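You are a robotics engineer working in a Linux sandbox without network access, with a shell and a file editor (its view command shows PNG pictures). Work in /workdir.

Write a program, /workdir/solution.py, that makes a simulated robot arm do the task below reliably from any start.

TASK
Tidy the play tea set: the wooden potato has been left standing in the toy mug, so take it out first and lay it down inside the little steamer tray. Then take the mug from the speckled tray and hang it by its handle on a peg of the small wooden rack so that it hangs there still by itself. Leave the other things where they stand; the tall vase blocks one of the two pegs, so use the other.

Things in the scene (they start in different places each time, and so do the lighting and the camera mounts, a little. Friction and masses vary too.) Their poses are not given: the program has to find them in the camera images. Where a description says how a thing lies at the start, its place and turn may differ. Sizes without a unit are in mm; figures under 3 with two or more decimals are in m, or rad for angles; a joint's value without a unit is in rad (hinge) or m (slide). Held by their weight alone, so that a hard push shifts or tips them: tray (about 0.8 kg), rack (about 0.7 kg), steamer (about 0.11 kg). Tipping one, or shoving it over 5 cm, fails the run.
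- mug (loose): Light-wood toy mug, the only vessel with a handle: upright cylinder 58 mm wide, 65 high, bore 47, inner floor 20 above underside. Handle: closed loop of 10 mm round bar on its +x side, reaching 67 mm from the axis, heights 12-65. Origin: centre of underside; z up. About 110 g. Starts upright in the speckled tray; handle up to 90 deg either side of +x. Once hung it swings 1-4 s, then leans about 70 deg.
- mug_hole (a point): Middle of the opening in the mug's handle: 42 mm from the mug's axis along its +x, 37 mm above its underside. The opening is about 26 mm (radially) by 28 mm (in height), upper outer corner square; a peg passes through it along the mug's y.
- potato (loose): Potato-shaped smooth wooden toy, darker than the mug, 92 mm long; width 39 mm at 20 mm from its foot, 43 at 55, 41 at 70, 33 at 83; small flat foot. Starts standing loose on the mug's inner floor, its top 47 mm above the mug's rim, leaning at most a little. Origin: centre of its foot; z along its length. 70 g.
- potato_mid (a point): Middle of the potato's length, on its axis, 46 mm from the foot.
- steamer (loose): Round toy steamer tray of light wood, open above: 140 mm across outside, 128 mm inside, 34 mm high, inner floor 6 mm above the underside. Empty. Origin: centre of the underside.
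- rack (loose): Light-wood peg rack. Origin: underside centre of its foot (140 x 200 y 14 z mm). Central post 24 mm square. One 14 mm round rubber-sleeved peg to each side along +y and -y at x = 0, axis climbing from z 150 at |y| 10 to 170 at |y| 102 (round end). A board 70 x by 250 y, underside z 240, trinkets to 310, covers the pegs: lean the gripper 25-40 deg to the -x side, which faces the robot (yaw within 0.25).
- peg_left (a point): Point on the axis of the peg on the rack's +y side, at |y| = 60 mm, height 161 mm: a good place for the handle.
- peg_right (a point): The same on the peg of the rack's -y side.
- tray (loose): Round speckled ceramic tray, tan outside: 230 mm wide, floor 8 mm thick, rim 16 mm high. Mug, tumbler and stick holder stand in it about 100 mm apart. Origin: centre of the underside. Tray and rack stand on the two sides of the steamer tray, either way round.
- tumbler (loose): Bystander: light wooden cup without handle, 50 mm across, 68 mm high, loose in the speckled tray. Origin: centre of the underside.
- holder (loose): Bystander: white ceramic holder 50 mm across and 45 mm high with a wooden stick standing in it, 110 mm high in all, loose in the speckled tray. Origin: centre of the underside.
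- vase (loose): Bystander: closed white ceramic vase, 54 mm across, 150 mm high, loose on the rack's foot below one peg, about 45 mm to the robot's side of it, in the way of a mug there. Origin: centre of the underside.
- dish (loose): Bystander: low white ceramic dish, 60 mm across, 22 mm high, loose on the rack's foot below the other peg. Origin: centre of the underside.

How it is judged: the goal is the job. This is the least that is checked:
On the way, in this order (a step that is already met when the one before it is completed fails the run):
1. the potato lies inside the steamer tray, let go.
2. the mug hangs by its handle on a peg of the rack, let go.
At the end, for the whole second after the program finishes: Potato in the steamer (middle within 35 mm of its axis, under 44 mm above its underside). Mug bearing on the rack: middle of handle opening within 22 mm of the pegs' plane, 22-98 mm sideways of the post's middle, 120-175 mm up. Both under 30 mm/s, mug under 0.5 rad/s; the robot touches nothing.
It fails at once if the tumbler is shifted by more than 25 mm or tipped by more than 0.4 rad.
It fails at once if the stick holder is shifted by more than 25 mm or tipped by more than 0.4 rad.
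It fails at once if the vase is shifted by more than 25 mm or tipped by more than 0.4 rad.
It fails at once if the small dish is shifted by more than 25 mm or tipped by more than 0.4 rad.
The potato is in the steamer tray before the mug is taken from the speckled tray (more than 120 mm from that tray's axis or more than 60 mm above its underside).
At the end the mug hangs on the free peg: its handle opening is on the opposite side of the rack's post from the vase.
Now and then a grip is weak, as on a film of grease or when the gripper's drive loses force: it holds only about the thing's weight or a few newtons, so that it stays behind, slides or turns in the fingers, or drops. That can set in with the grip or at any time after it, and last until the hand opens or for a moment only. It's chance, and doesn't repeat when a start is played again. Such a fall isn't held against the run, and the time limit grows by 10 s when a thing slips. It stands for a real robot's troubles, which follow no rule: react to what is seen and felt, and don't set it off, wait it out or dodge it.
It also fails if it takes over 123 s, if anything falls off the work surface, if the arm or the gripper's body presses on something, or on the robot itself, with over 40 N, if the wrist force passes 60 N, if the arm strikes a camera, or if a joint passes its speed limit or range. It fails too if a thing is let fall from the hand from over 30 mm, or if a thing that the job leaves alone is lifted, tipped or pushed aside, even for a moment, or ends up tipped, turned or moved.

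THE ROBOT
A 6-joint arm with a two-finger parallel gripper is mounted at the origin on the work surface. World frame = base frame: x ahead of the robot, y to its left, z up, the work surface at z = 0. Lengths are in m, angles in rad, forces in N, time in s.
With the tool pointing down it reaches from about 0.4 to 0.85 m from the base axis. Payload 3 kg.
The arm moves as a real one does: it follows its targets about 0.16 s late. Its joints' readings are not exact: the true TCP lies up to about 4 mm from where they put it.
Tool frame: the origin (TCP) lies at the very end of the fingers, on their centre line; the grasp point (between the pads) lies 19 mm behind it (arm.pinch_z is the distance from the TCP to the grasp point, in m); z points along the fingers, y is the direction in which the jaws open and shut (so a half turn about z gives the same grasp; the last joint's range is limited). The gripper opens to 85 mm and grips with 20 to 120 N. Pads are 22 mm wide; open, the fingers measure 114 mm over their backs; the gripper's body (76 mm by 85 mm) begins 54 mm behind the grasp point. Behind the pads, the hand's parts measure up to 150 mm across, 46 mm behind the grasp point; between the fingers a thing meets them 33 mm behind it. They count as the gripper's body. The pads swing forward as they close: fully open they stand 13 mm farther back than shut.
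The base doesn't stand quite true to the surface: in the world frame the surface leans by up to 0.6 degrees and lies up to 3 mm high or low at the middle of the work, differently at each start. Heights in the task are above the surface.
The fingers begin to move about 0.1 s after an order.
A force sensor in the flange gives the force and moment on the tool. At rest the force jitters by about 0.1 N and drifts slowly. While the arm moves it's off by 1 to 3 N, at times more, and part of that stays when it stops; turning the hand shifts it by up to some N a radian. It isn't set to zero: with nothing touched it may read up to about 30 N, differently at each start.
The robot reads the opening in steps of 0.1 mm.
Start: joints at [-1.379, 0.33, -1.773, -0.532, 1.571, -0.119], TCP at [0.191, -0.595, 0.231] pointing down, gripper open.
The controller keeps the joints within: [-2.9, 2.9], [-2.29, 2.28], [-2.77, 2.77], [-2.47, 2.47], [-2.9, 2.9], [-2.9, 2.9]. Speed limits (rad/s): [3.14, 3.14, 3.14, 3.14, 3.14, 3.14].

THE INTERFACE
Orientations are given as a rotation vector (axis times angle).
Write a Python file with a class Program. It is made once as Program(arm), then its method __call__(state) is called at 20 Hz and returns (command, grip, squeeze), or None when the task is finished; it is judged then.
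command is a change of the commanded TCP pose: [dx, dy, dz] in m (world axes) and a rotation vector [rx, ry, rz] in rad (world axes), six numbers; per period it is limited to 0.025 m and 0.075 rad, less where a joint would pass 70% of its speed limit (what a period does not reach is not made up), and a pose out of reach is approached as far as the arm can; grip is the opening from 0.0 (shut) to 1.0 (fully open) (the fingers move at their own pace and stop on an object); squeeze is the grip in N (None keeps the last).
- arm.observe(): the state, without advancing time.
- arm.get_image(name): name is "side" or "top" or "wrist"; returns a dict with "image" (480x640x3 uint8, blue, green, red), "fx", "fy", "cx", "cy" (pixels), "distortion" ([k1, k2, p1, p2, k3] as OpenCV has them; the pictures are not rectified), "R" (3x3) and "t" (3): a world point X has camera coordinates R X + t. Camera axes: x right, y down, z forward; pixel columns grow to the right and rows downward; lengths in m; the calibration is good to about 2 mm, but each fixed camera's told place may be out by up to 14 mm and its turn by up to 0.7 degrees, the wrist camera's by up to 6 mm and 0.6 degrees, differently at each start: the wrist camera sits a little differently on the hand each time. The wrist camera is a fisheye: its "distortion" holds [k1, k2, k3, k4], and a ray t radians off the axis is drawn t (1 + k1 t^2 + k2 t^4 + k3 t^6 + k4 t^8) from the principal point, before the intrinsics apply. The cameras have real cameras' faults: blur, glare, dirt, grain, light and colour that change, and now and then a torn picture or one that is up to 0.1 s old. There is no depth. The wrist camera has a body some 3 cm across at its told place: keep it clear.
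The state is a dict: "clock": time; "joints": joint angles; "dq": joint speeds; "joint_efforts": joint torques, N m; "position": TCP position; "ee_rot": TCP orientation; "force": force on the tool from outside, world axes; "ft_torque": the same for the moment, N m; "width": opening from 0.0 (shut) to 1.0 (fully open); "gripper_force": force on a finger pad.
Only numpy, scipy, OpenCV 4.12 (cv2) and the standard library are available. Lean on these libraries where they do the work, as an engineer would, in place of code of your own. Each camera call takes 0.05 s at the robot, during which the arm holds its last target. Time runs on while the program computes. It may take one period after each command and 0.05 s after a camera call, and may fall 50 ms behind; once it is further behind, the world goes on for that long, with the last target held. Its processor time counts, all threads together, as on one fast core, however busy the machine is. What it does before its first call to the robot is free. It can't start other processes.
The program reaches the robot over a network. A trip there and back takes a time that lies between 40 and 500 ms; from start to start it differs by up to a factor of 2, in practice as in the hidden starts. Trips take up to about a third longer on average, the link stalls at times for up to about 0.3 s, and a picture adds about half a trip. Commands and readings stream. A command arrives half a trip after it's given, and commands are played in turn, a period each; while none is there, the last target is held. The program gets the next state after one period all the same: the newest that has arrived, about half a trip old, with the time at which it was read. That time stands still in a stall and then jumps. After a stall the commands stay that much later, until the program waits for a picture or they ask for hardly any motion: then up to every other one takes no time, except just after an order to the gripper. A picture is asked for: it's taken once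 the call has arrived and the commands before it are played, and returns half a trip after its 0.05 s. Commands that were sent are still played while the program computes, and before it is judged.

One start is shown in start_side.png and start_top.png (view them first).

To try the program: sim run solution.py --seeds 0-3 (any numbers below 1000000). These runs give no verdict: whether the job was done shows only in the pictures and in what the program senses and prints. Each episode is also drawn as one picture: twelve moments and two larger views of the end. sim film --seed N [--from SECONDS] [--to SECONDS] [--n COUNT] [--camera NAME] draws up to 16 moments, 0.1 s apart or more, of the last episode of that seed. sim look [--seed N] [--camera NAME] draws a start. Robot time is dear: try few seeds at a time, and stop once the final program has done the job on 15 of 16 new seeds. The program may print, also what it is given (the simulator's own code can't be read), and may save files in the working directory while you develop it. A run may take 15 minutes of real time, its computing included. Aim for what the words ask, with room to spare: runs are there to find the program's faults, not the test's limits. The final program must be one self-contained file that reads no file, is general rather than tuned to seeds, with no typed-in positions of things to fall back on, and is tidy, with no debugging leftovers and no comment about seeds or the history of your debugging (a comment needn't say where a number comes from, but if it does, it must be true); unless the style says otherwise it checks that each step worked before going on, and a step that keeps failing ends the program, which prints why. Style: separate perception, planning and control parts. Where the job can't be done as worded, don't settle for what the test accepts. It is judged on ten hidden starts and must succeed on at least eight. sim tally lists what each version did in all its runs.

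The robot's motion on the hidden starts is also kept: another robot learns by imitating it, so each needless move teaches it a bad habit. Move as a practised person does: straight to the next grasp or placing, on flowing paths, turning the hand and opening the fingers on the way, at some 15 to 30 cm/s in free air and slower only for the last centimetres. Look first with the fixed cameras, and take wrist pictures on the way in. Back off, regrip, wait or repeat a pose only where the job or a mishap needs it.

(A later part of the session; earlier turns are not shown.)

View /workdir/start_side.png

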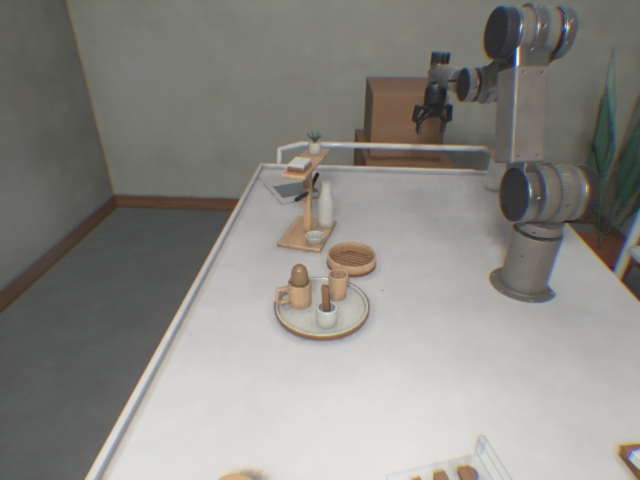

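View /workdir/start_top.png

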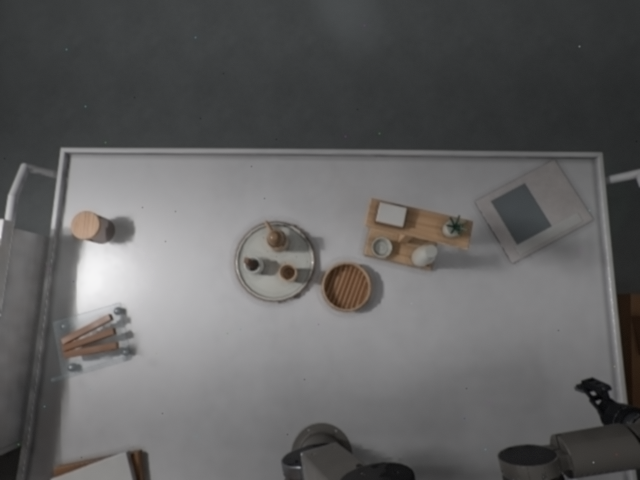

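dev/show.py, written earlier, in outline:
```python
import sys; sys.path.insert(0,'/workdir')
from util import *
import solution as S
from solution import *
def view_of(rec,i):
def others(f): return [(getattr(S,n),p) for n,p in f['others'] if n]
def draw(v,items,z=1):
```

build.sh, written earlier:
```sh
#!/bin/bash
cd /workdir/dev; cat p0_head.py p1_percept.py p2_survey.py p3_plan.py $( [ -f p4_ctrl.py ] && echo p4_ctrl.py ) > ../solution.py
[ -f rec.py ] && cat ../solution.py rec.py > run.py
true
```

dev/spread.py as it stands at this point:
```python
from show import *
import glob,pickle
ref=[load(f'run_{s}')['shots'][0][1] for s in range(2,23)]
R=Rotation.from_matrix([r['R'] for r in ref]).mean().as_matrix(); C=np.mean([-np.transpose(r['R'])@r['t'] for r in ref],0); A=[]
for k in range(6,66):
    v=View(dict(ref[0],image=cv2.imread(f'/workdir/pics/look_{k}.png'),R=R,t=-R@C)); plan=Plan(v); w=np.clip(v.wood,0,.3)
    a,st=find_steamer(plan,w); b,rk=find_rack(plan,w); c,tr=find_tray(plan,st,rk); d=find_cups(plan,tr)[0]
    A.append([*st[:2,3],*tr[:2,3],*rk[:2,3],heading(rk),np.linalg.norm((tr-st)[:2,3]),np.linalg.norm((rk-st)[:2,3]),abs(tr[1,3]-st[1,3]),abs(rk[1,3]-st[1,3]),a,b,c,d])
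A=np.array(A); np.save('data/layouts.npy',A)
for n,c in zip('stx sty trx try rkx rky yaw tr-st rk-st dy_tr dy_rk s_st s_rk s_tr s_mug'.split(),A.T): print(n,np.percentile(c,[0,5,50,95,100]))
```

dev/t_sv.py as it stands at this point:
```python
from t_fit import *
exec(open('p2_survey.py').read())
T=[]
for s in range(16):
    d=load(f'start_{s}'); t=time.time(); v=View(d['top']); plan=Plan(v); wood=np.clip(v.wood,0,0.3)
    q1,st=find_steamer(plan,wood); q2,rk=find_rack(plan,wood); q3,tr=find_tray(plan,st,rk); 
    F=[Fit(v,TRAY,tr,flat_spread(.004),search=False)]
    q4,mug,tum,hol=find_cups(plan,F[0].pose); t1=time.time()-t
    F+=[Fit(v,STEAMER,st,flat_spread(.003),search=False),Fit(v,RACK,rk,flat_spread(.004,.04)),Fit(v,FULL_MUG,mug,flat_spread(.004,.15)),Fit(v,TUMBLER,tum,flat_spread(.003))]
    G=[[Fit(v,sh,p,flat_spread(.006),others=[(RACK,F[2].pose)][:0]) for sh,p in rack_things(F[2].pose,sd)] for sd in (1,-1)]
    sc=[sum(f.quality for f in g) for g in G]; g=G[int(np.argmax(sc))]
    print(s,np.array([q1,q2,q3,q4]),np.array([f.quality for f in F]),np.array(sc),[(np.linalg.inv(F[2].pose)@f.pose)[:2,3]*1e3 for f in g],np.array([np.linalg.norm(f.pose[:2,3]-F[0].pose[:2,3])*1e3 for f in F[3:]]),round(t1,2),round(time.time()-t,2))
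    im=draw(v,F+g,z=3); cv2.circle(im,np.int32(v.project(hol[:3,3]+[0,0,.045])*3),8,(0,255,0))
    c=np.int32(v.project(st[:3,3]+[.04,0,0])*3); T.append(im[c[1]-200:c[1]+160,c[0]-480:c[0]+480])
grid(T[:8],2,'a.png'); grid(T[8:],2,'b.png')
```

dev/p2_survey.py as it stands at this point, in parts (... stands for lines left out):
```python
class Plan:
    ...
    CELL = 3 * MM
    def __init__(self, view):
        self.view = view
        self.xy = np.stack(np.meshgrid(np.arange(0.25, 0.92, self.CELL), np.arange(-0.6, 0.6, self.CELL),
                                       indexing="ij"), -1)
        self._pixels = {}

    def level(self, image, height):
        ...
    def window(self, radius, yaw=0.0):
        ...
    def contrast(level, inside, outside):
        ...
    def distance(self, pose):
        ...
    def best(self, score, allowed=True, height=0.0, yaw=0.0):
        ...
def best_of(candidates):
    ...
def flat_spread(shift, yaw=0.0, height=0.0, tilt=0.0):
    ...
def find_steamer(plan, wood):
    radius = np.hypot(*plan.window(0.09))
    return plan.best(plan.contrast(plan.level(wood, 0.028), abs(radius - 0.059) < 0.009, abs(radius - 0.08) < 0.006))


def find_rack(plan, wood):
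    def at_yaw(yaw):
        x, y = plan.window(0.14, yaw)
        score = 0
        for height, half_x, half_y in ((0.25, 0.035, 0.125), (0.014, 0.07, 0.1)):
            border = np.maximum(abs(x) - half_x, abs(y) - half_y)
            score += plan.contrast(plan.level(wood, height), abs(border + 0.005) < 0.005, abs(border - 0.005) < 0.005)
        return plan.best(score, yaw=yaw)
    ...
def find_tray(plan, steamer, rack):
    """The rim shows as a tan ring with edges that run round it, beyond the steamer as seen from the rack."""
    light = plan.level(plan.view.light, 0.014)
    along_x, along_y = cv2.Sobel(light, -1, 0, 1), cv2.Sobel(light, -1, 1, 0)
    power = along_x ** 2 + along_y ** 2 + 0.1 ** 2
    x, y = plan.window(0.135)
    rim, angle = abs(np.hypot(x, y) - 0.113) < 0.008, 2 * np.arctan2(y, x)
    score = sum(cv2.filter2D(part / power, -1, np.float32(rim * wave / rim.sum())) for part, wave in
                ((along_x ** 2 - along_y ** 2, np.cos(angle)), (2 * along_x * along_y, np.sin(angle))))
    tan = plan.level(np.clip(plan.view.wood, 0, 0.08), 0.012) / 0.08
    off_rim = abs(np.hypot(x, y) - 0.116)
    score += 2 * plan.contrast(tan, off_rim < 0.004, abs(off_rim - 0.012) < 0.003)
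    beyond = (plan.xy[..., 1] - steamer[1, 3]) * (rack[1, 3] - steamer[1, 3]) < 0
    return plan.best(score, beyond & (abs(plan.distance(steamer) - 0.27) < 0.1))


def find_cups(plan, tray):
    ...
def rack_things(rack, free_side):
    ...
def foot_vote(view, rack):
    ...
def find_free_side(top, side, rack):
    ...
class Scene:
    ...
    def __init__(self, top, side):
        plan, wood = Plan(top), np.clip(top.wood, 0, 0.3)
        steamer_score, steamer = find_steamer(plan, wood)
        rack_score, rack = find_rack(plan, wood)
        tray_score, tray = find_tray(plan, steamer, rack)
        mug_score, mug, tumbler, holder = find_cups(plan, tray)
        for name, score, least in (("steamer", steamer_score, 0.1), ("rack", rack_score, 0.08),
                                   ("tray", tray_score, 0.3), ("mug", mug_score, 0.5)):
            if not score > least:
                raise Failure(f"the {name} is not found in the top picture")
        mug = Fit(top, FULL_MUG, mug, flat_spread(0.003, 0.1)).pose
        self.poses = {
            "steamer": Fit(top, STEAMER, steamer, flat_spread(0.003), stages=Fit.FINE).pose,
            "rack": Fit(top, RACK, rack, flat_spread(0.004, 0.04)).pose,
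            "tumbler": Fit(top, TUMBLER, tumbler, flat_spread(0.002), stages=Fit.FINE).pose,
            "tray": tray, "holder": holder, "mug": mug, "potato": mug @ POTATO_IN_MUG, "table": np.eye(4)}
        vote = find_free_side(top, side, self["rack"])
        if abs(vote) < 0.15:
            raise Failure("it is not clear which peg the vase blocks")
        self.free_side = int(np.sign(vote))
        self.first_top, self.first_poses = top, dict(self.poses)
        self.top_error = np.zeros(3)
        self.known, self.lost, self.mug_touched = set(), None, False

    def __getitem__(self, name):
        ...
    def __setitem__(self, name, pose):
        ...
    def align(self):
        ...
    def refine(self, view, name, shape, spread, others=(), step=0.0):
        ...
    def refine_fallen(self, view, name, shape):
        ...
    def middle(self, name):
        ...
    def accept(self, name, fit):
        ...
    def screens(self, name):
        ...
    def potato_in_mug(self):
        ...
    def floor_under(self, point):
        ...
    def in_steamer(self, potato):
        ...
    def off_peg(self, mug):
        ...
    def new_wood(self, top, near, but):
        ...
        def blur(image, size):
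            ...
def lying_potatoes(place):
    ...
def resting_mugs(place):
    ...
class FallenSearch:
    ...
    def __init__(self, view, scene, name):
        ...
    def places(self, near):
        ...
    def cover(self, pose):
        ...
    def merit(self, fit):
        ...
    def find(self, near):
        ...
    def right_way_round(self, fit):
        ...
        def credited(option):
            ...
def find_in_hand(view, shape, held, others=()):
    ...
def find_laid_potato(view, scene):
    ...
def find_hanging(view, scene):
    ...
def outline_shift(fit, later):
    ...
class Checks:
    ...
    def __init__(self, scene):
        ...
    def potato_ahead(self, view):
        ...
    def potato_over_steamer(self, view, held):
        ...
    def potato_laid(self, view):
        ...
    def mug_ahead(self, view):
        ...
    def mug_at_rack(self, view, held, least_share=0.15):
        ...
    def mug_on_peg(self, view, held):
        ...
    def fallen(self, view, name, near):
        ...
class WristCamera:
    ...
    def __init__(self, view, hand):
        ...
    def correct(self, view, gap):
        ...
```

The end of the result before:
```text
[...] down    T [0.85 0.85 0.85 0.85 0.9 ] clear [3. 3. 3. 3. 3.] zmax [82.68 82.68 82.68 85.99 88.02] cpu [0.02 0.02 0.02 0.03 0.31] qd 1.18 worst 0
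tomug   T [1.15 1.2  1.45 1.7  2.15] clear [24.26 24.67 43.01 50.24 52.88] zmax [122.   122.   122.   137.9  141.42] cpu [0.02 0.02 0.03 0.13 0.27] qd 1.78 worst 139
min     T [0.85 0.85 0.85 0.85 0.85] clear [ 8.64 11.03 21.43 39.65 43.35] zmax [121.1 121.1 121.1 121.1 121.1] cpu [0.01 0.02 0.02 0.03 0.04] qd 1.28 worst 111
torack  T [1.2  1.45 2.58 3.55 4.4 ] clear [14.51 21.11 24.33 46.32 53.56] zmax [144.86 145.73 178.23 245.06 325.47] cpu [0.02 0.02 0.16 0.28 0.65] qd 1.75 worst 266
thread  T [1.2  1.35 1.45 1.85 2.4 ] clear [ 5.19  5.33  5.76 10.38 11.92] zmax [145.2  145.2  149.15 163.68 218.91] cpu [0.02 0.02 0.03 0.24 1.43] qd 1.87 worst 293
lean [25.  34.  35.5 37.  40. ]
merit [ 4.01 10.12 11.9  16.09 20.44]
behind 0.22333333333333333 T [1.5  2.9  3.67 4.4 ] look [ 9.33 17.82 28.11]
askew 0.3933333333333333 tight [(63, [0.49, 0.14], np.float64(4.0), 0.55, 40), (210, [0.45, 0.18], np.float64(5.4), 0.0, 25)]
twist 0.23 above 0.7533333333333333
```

```bash
cd /workdir/dev; export OMP_NUM_THREADS=1 OPENBLAS_NUM_THREADS=1; python3 - <<'P'
from show import *
A=np.load('data/layouts.npy'); idx=np.argsort(A[:,12])[:4]; T=[]
for i in idx:
    print(200+i,A[i]); im=cv2.imread(f'/workdir/pics/look_{6+i}.png'); im=np.uint8(255*(im/255.)**.7); cv2.putText(im,str(200+i),(5,25),0,.8,(0,255,255),2); T.append(im)
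grid(T,2,'b.png')
P
```

View /workdir/pics/b.png

View /workdir/pics/a.png

```text
211 [ 0.56 -0.02  0.62 -0.23  0.61  0.3   0.    0.21  0.33  0.2   0.32  0.21  0.1   0.84  1.17]
248 [ 0.54  0.    0.63 -0.22  0.58  0.26  0.14  0.24  0.26  0.23  0.26  0.21  0.1   1.2   1.29]
238 [ 0.52 -0.12  0.6  -0.34  0.55  0.25  0.    0.24  0.36  0.22  0.36  0.22  0.13  0.96  1.38]
218 [ 0.51  0.07  0.58 -0.15  0.59  0.31  0.07  0.23  0.25  0.22  0.24  0.22  0.13  1.04  1.16]
```

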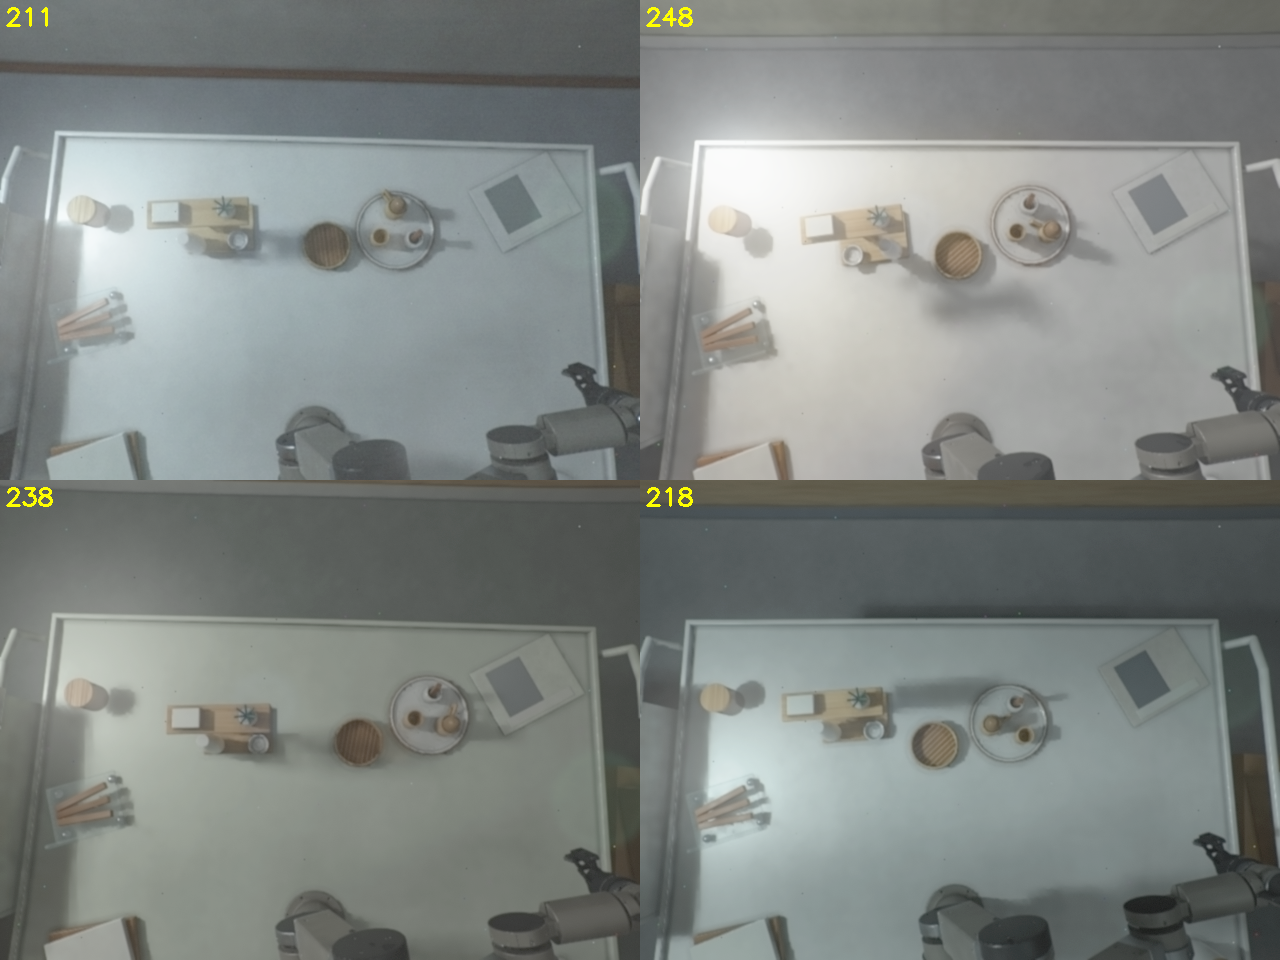

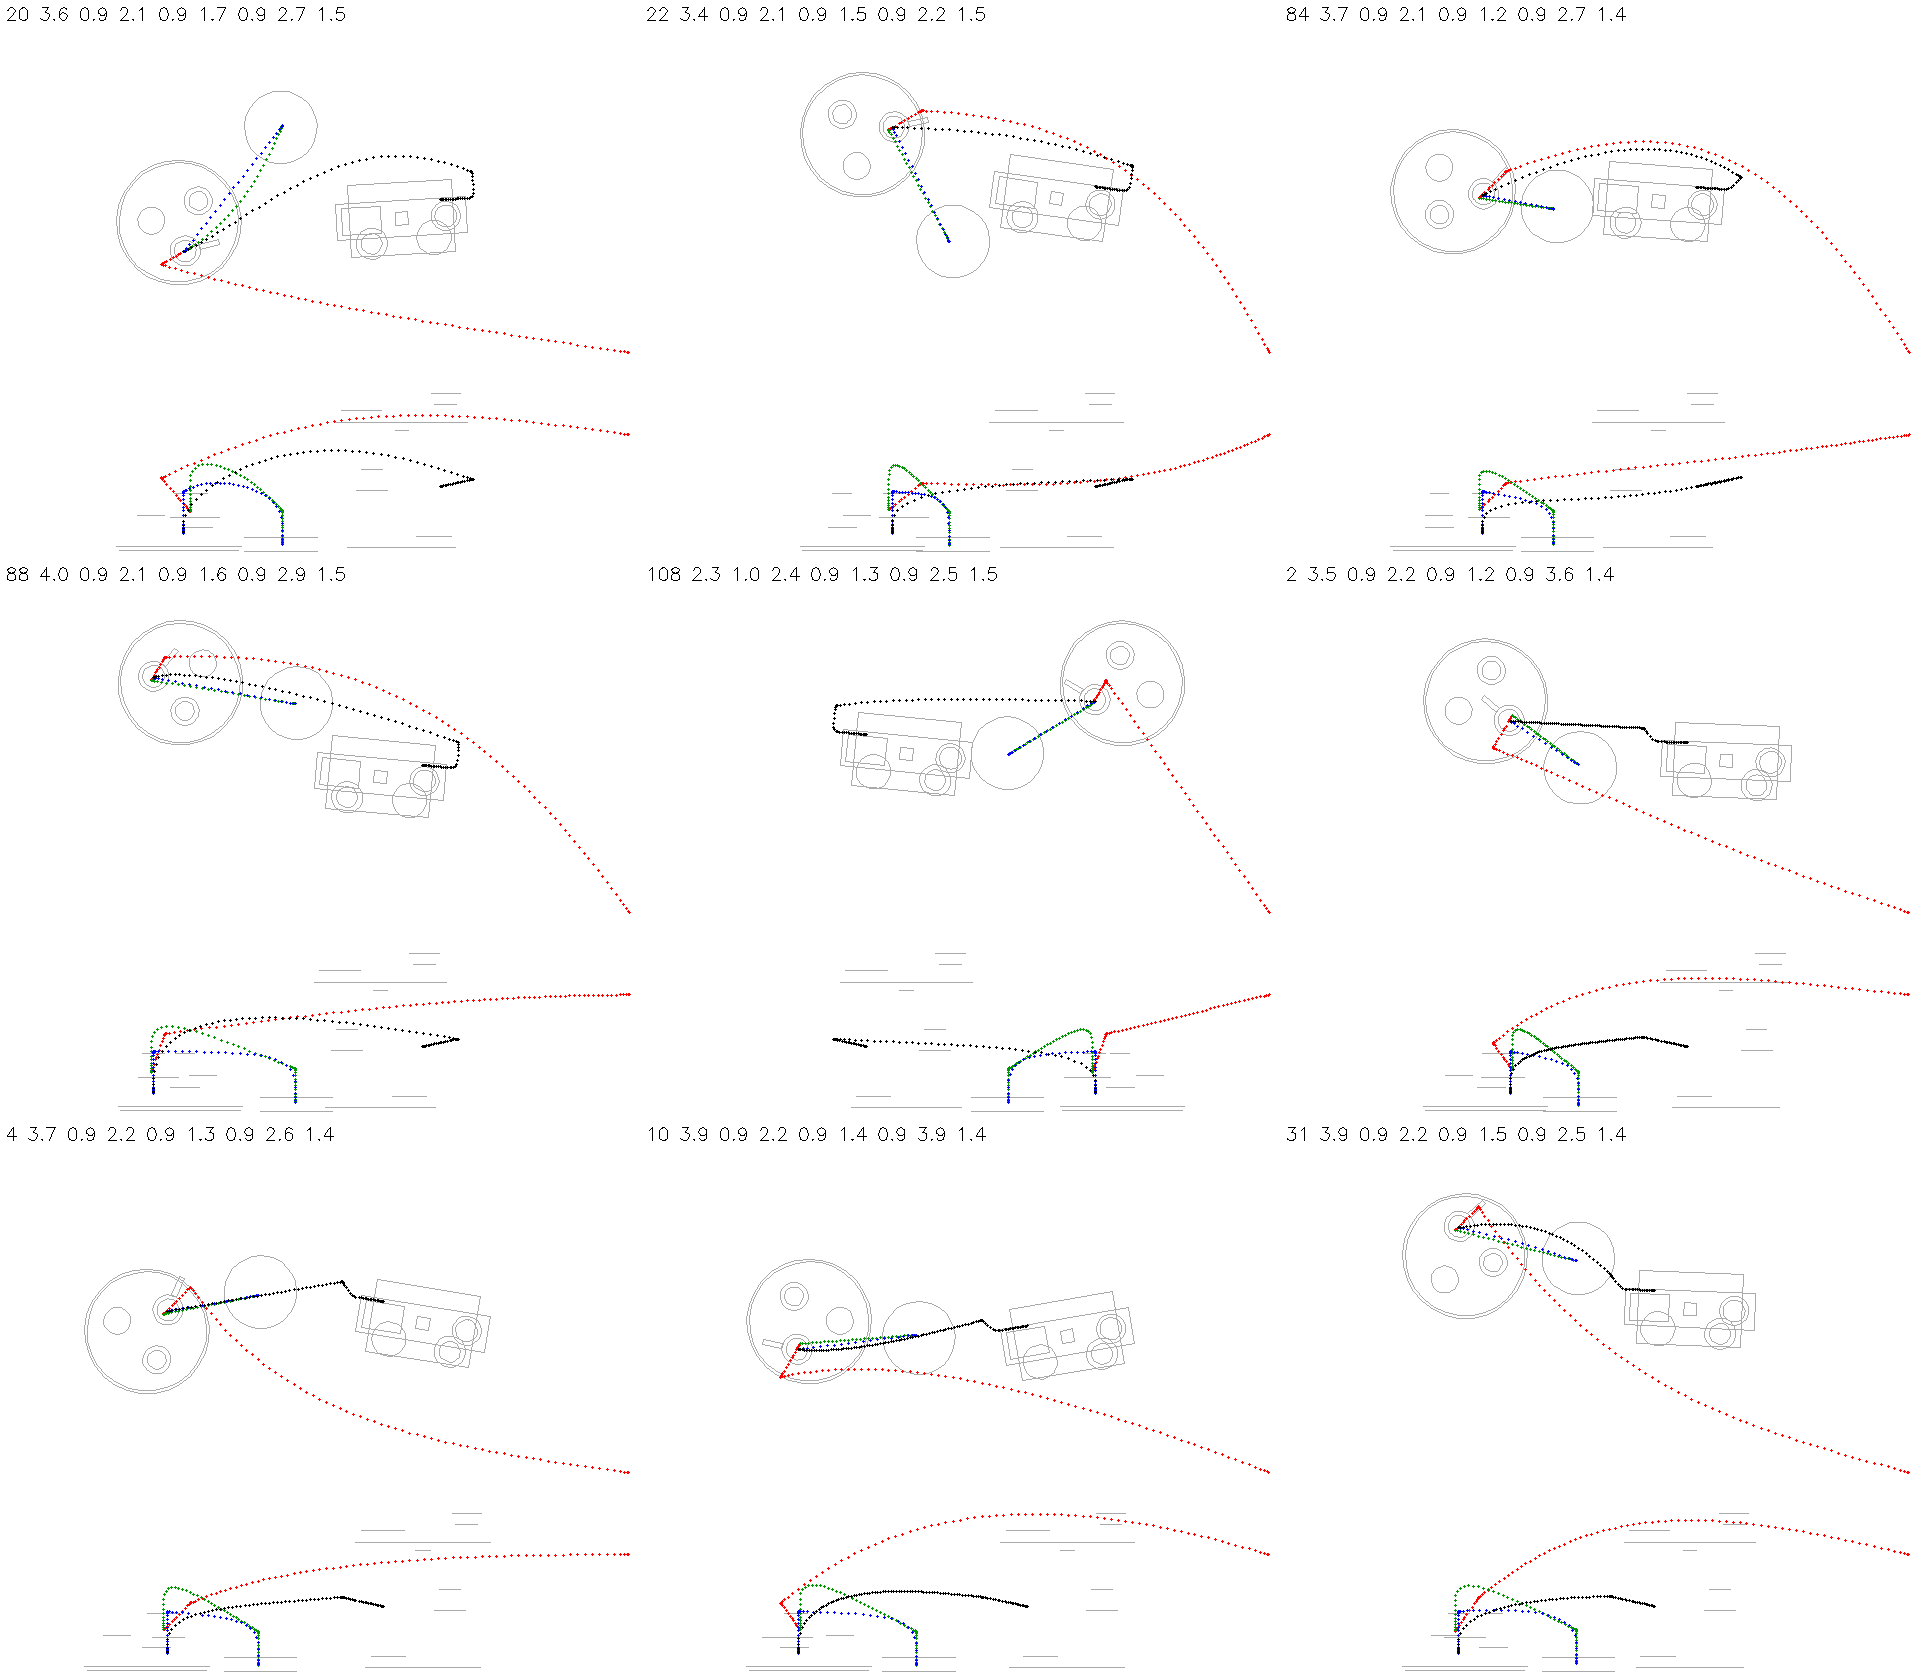

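```bash
cd /workdir/dev; export OMP_NUM_THREADS=1 OPENBLAS_NUM_THREADS=1; python3 - <<'P'
from show import *
A=np.load('data/layouts.npy'); idx=list(np.argsort(-A[:,4])[:2])+list(np.argsort(A[:,13])[:2]); T=[]
for i in idx:
    print(200+i,A[i]); im=cv2.imread(f'/workdir/pics/look_{6+i}.png'); im=np.uint8(255*(im/255.)**.7); cv2.putText(im,str(200+i),(5,25),0,.8,(0,255,255),2); T.append(im)
grid(T,2,'b.png')
P
```

View /workdir/pics/b.png

```text
246 [ 0.51  0.11  0.68  0.16  0.92 -0.27  0.    0.18  0.56  0.05  0.38  0.23  0.2   0.42  1.16]
234 [ 0.45  0.05  0.5  -0.17  0.71  0.14 -0.14  0.22  0.27  0.22  0.09  0.24  0.19  1.35  1.18]
246 [ 0.51  0.11  0.68  0.16  0.92 -0.27  0.    0.18  0.56  0.05  0.38  0.23  0.2   0.42  1.16]
222 [ 0.44  0.07  0.54  0.29  0.5  -0.23  0.14  0.24  0.3   0.22  0.29  0.2   0.21  0.66  1.5 ]
```

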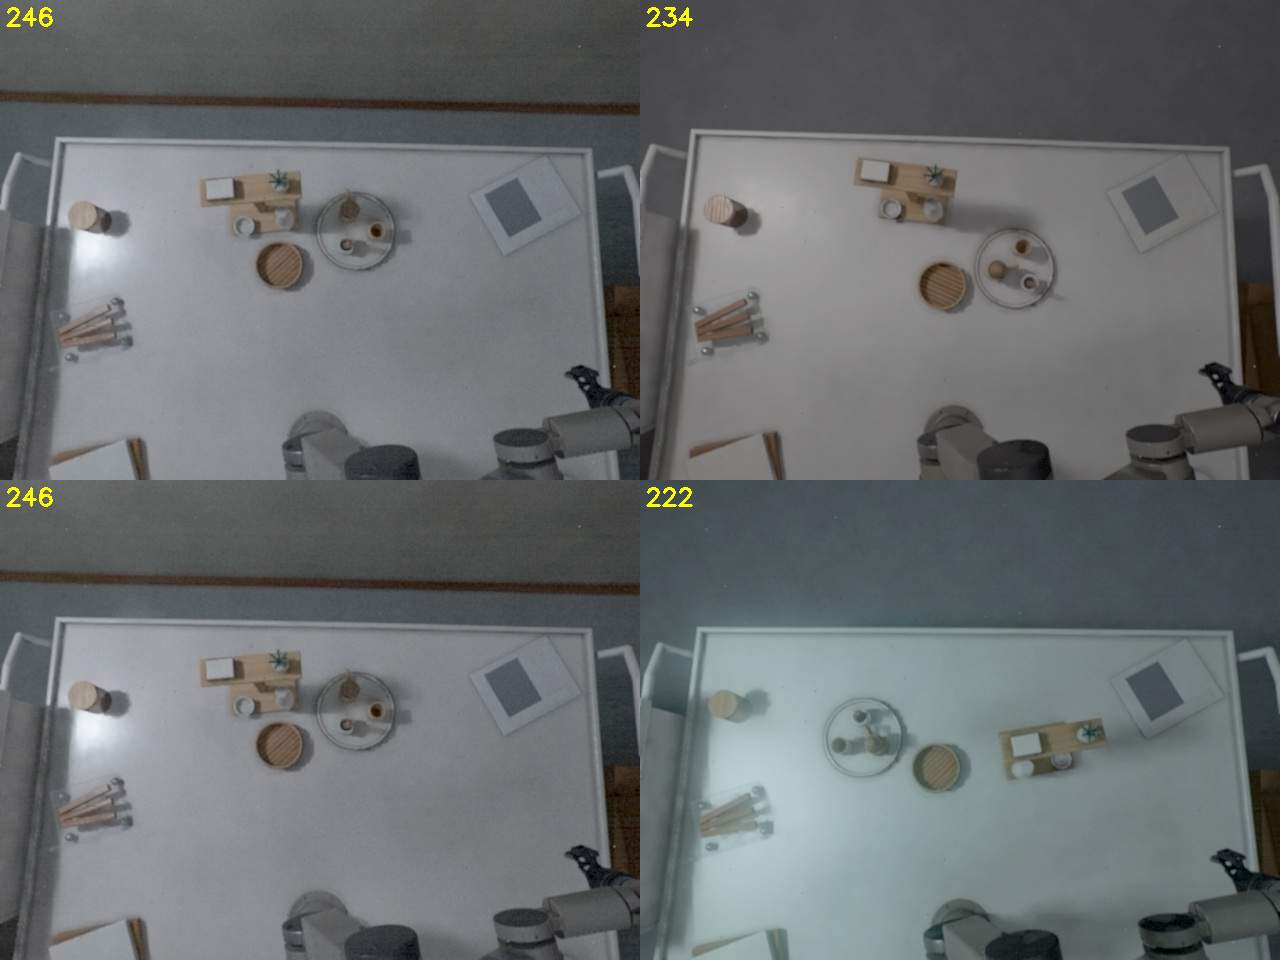

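```bash
cd /workdir/dev; export OMP_NUM_THREADS=1 OPENBLAS_NUM_THREADS=1; python3 - <<'P'
def sub(path, old, new):
    s=open(path).read(); assert s.count(old)==1,(path,old,s.count(old)); open(path,'w').write(s.replace(old,new))
v='p2_survey.py'
sub(v,'''        self._pixels = {}

    def level''','''        self.in_reach = np.linalg.norm(self.xy, axis=-1) < 0.8
        self._pixels = {}

    def level''')
sub(v,'''    return plan.best(plan.contrast(plan.level(wood, 0.028), abs(radius - 0.059) < 0.009, abs(radius - 0.08) < 0.006))
''','''    score = plan.contrast(plan.level(wood, 0.028), abs(radius - 0.059) < 0.009, abs(radius - 0.08) < 0.006)
    return plan.best(score, plan.in_reach)
''')
sub(v,'plan.best(score, yaw=yaw)','plan.best(score, plan.in_reach, yaw=yaw)')
sub(v,'''    beyond = (plan.xy[..., 1] - steamer[1, 3]) * (rack[1, 3] - steamer[1, 3]) < 0
    return plan.best(score, beyond & (abs(plan.distance(steamer) - 0.27) < 0.1))
''','''    return plan.best(score, plan.in_reach & (plan.distance(steamer) > 0.17) & (plan.distance(rack) > 0.17))
''')
sub(v,'''with edges that run round it, beyond the steamer as seen from the rack."""''','''with edges that run round it, clear of the steamer and the rack."""''')
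sub(v,'("rack", rack_score, 0.08)','("rack", rack_score, 0.05)')
P
./build.sh; mkdir -p looks; for k in $(seq 0 59); do cp ../pics/look_$((k+6)).png looks/$((200+k)).png; done; cd ..; for s in $(seq 260 359); do f=$(sim look --seed $s --camera top | grep -o '/\S*png'); mv $f dev/looks/$s.png; done; cd dev; cat > spread.py <<'P'
from show import *
import glob
from multiprocessing import Pool
ref=[load(f'run_{s}')['shots'][0][1] for s in range(2,23)]
R=Rotation.from_matrix([r['R'] for r in ref]).mean().as_matrix(); C=np.mean([-np.transpose(r['R'])@r['t'] for r in ref],0)
def one(s):
    v=View(dict(ref[0],image=cv2.imread(f'looks/{s}.png'),R=R,t=-R@C)); plan=Plan(v); w=np.clip(v.wood,0,.3)
    a,st=find_steamer(plan,w); b,rk=find_rack(plan,w); c,tr=find_tray(plan,st,rk); d,mug,tum,hol=find_cups(plan,tr)
    f=Fit(v,FULL_MUG,mug,flat_spread(0.003,0.1)); g=Fit(v,RACK,rk,flat_spread(0.004,0.04)); p=v.project(tr[:3,3]+[0,0,.05]); x,y=np.int32(p)-42
    im=cv2.resize(v.image[y:y+84,x:x+84],None,fx=2,fy=2,interpolation=cv2.INTER_CUBIC); im=np.uint8(np.clip(im*(210/np.median(im)),0,255)); q=lambda P:np.int32((v.project(P)-[x,y])*2)
    cv2.line(im,q(transform(f.pose,[0,0,.065])),q(transform(f.pose,[.02,0,.065])),(0,0,255),2); cv2.circle(im,q(transform(f.pose,[.08,0,.06])),2,(0,0,255),-1); cv2.circle(im,q(transform(tum,[0,0,.065])),2,(0,255,0),-1); cv2.circle(im,q(transform(hol,[0,0,.045])),2,(255,0,0),-1); cv2.putText(im,str(s),(2,12),0,.4,(0,0,0))
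    return [s,*st[:2,3],*tr[:2,3],*rk[:2,3],np.linalg.norm((tr-st)[:2,3]),np.linalg.norm((rk-st)[:2,3]),np.hypot(*rk[:2,3]),a,b,c,d,f.quality,g.quality,abs(foot_vote(v,g.pose))],im
with Pool(4) as p: O=p.map(one,range(200,360))
A=np.array([o[0] for o in O]); np.save('data/layouts.npy',A)
for n,c in zip('stx sty trx try rkx rky tr-st rk-st rk_r s_st s_rk s_tr s_mug q_mug q_rk vote'.split(),A.T[1:]): print(n,np.percentile(c,[0,2,50,98,100]),A[np.argsort(c)[:3],0].astype(int))
grid([o[1] for o in O[:80]],10,'a.png'); grid([o[1] for o in O[80:]],10,'b.png')
P
python3 spread.py
```

View /workdir/pics/a.png

View /workdir/pics/b.png

```text
stx [0.4  0.41 0.49 0.62 0.66] [301 262 259]
sty [-0.13 -0.12  0.02  0.12  0.13] [300 284 330]
trx [0.45 0.47 0.58 0.68 0.71] [202 276 230]
try [-0.35 -0.34 -0.08  0.31  0.33] [330 284 238]
rkx [0.45 0.47 0.57 0.69 0.71] [213 209 212]
rky [-0.35 -0.33  0.1   0.34  0.35] [254 262 336]
tr-st [0.2  0.21 0.23 0.26 0.27] [278 272 344]
rk-st [0.18 0.19 0.25 0.39 0.46] [246 353 291]
rk_r [0.48 0.51 0.63 0.72 0.72] [209 213 202]
s_st [0.18 0.21 0.23 0.25 0.25] [245 222 321]
s_rk [0.1  0.13 0.17 0.23 0.25] [211 248 304]
s_tr [0.66 0.75 1.09 1.46 1.67] [222 207 318]
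s_mug [0.69 0.72 1.12 1.44 1.58] [241 336 320]
q_mug [0.28 0.38 0.66 0.77 0.8 ] [245 282 258]
q_rk [0.43 0.48 0.69 0.83 0.86] [352 239 235]
vote [0.   0.01 0.21 0.52 0.6 ] [205 271 256]
```

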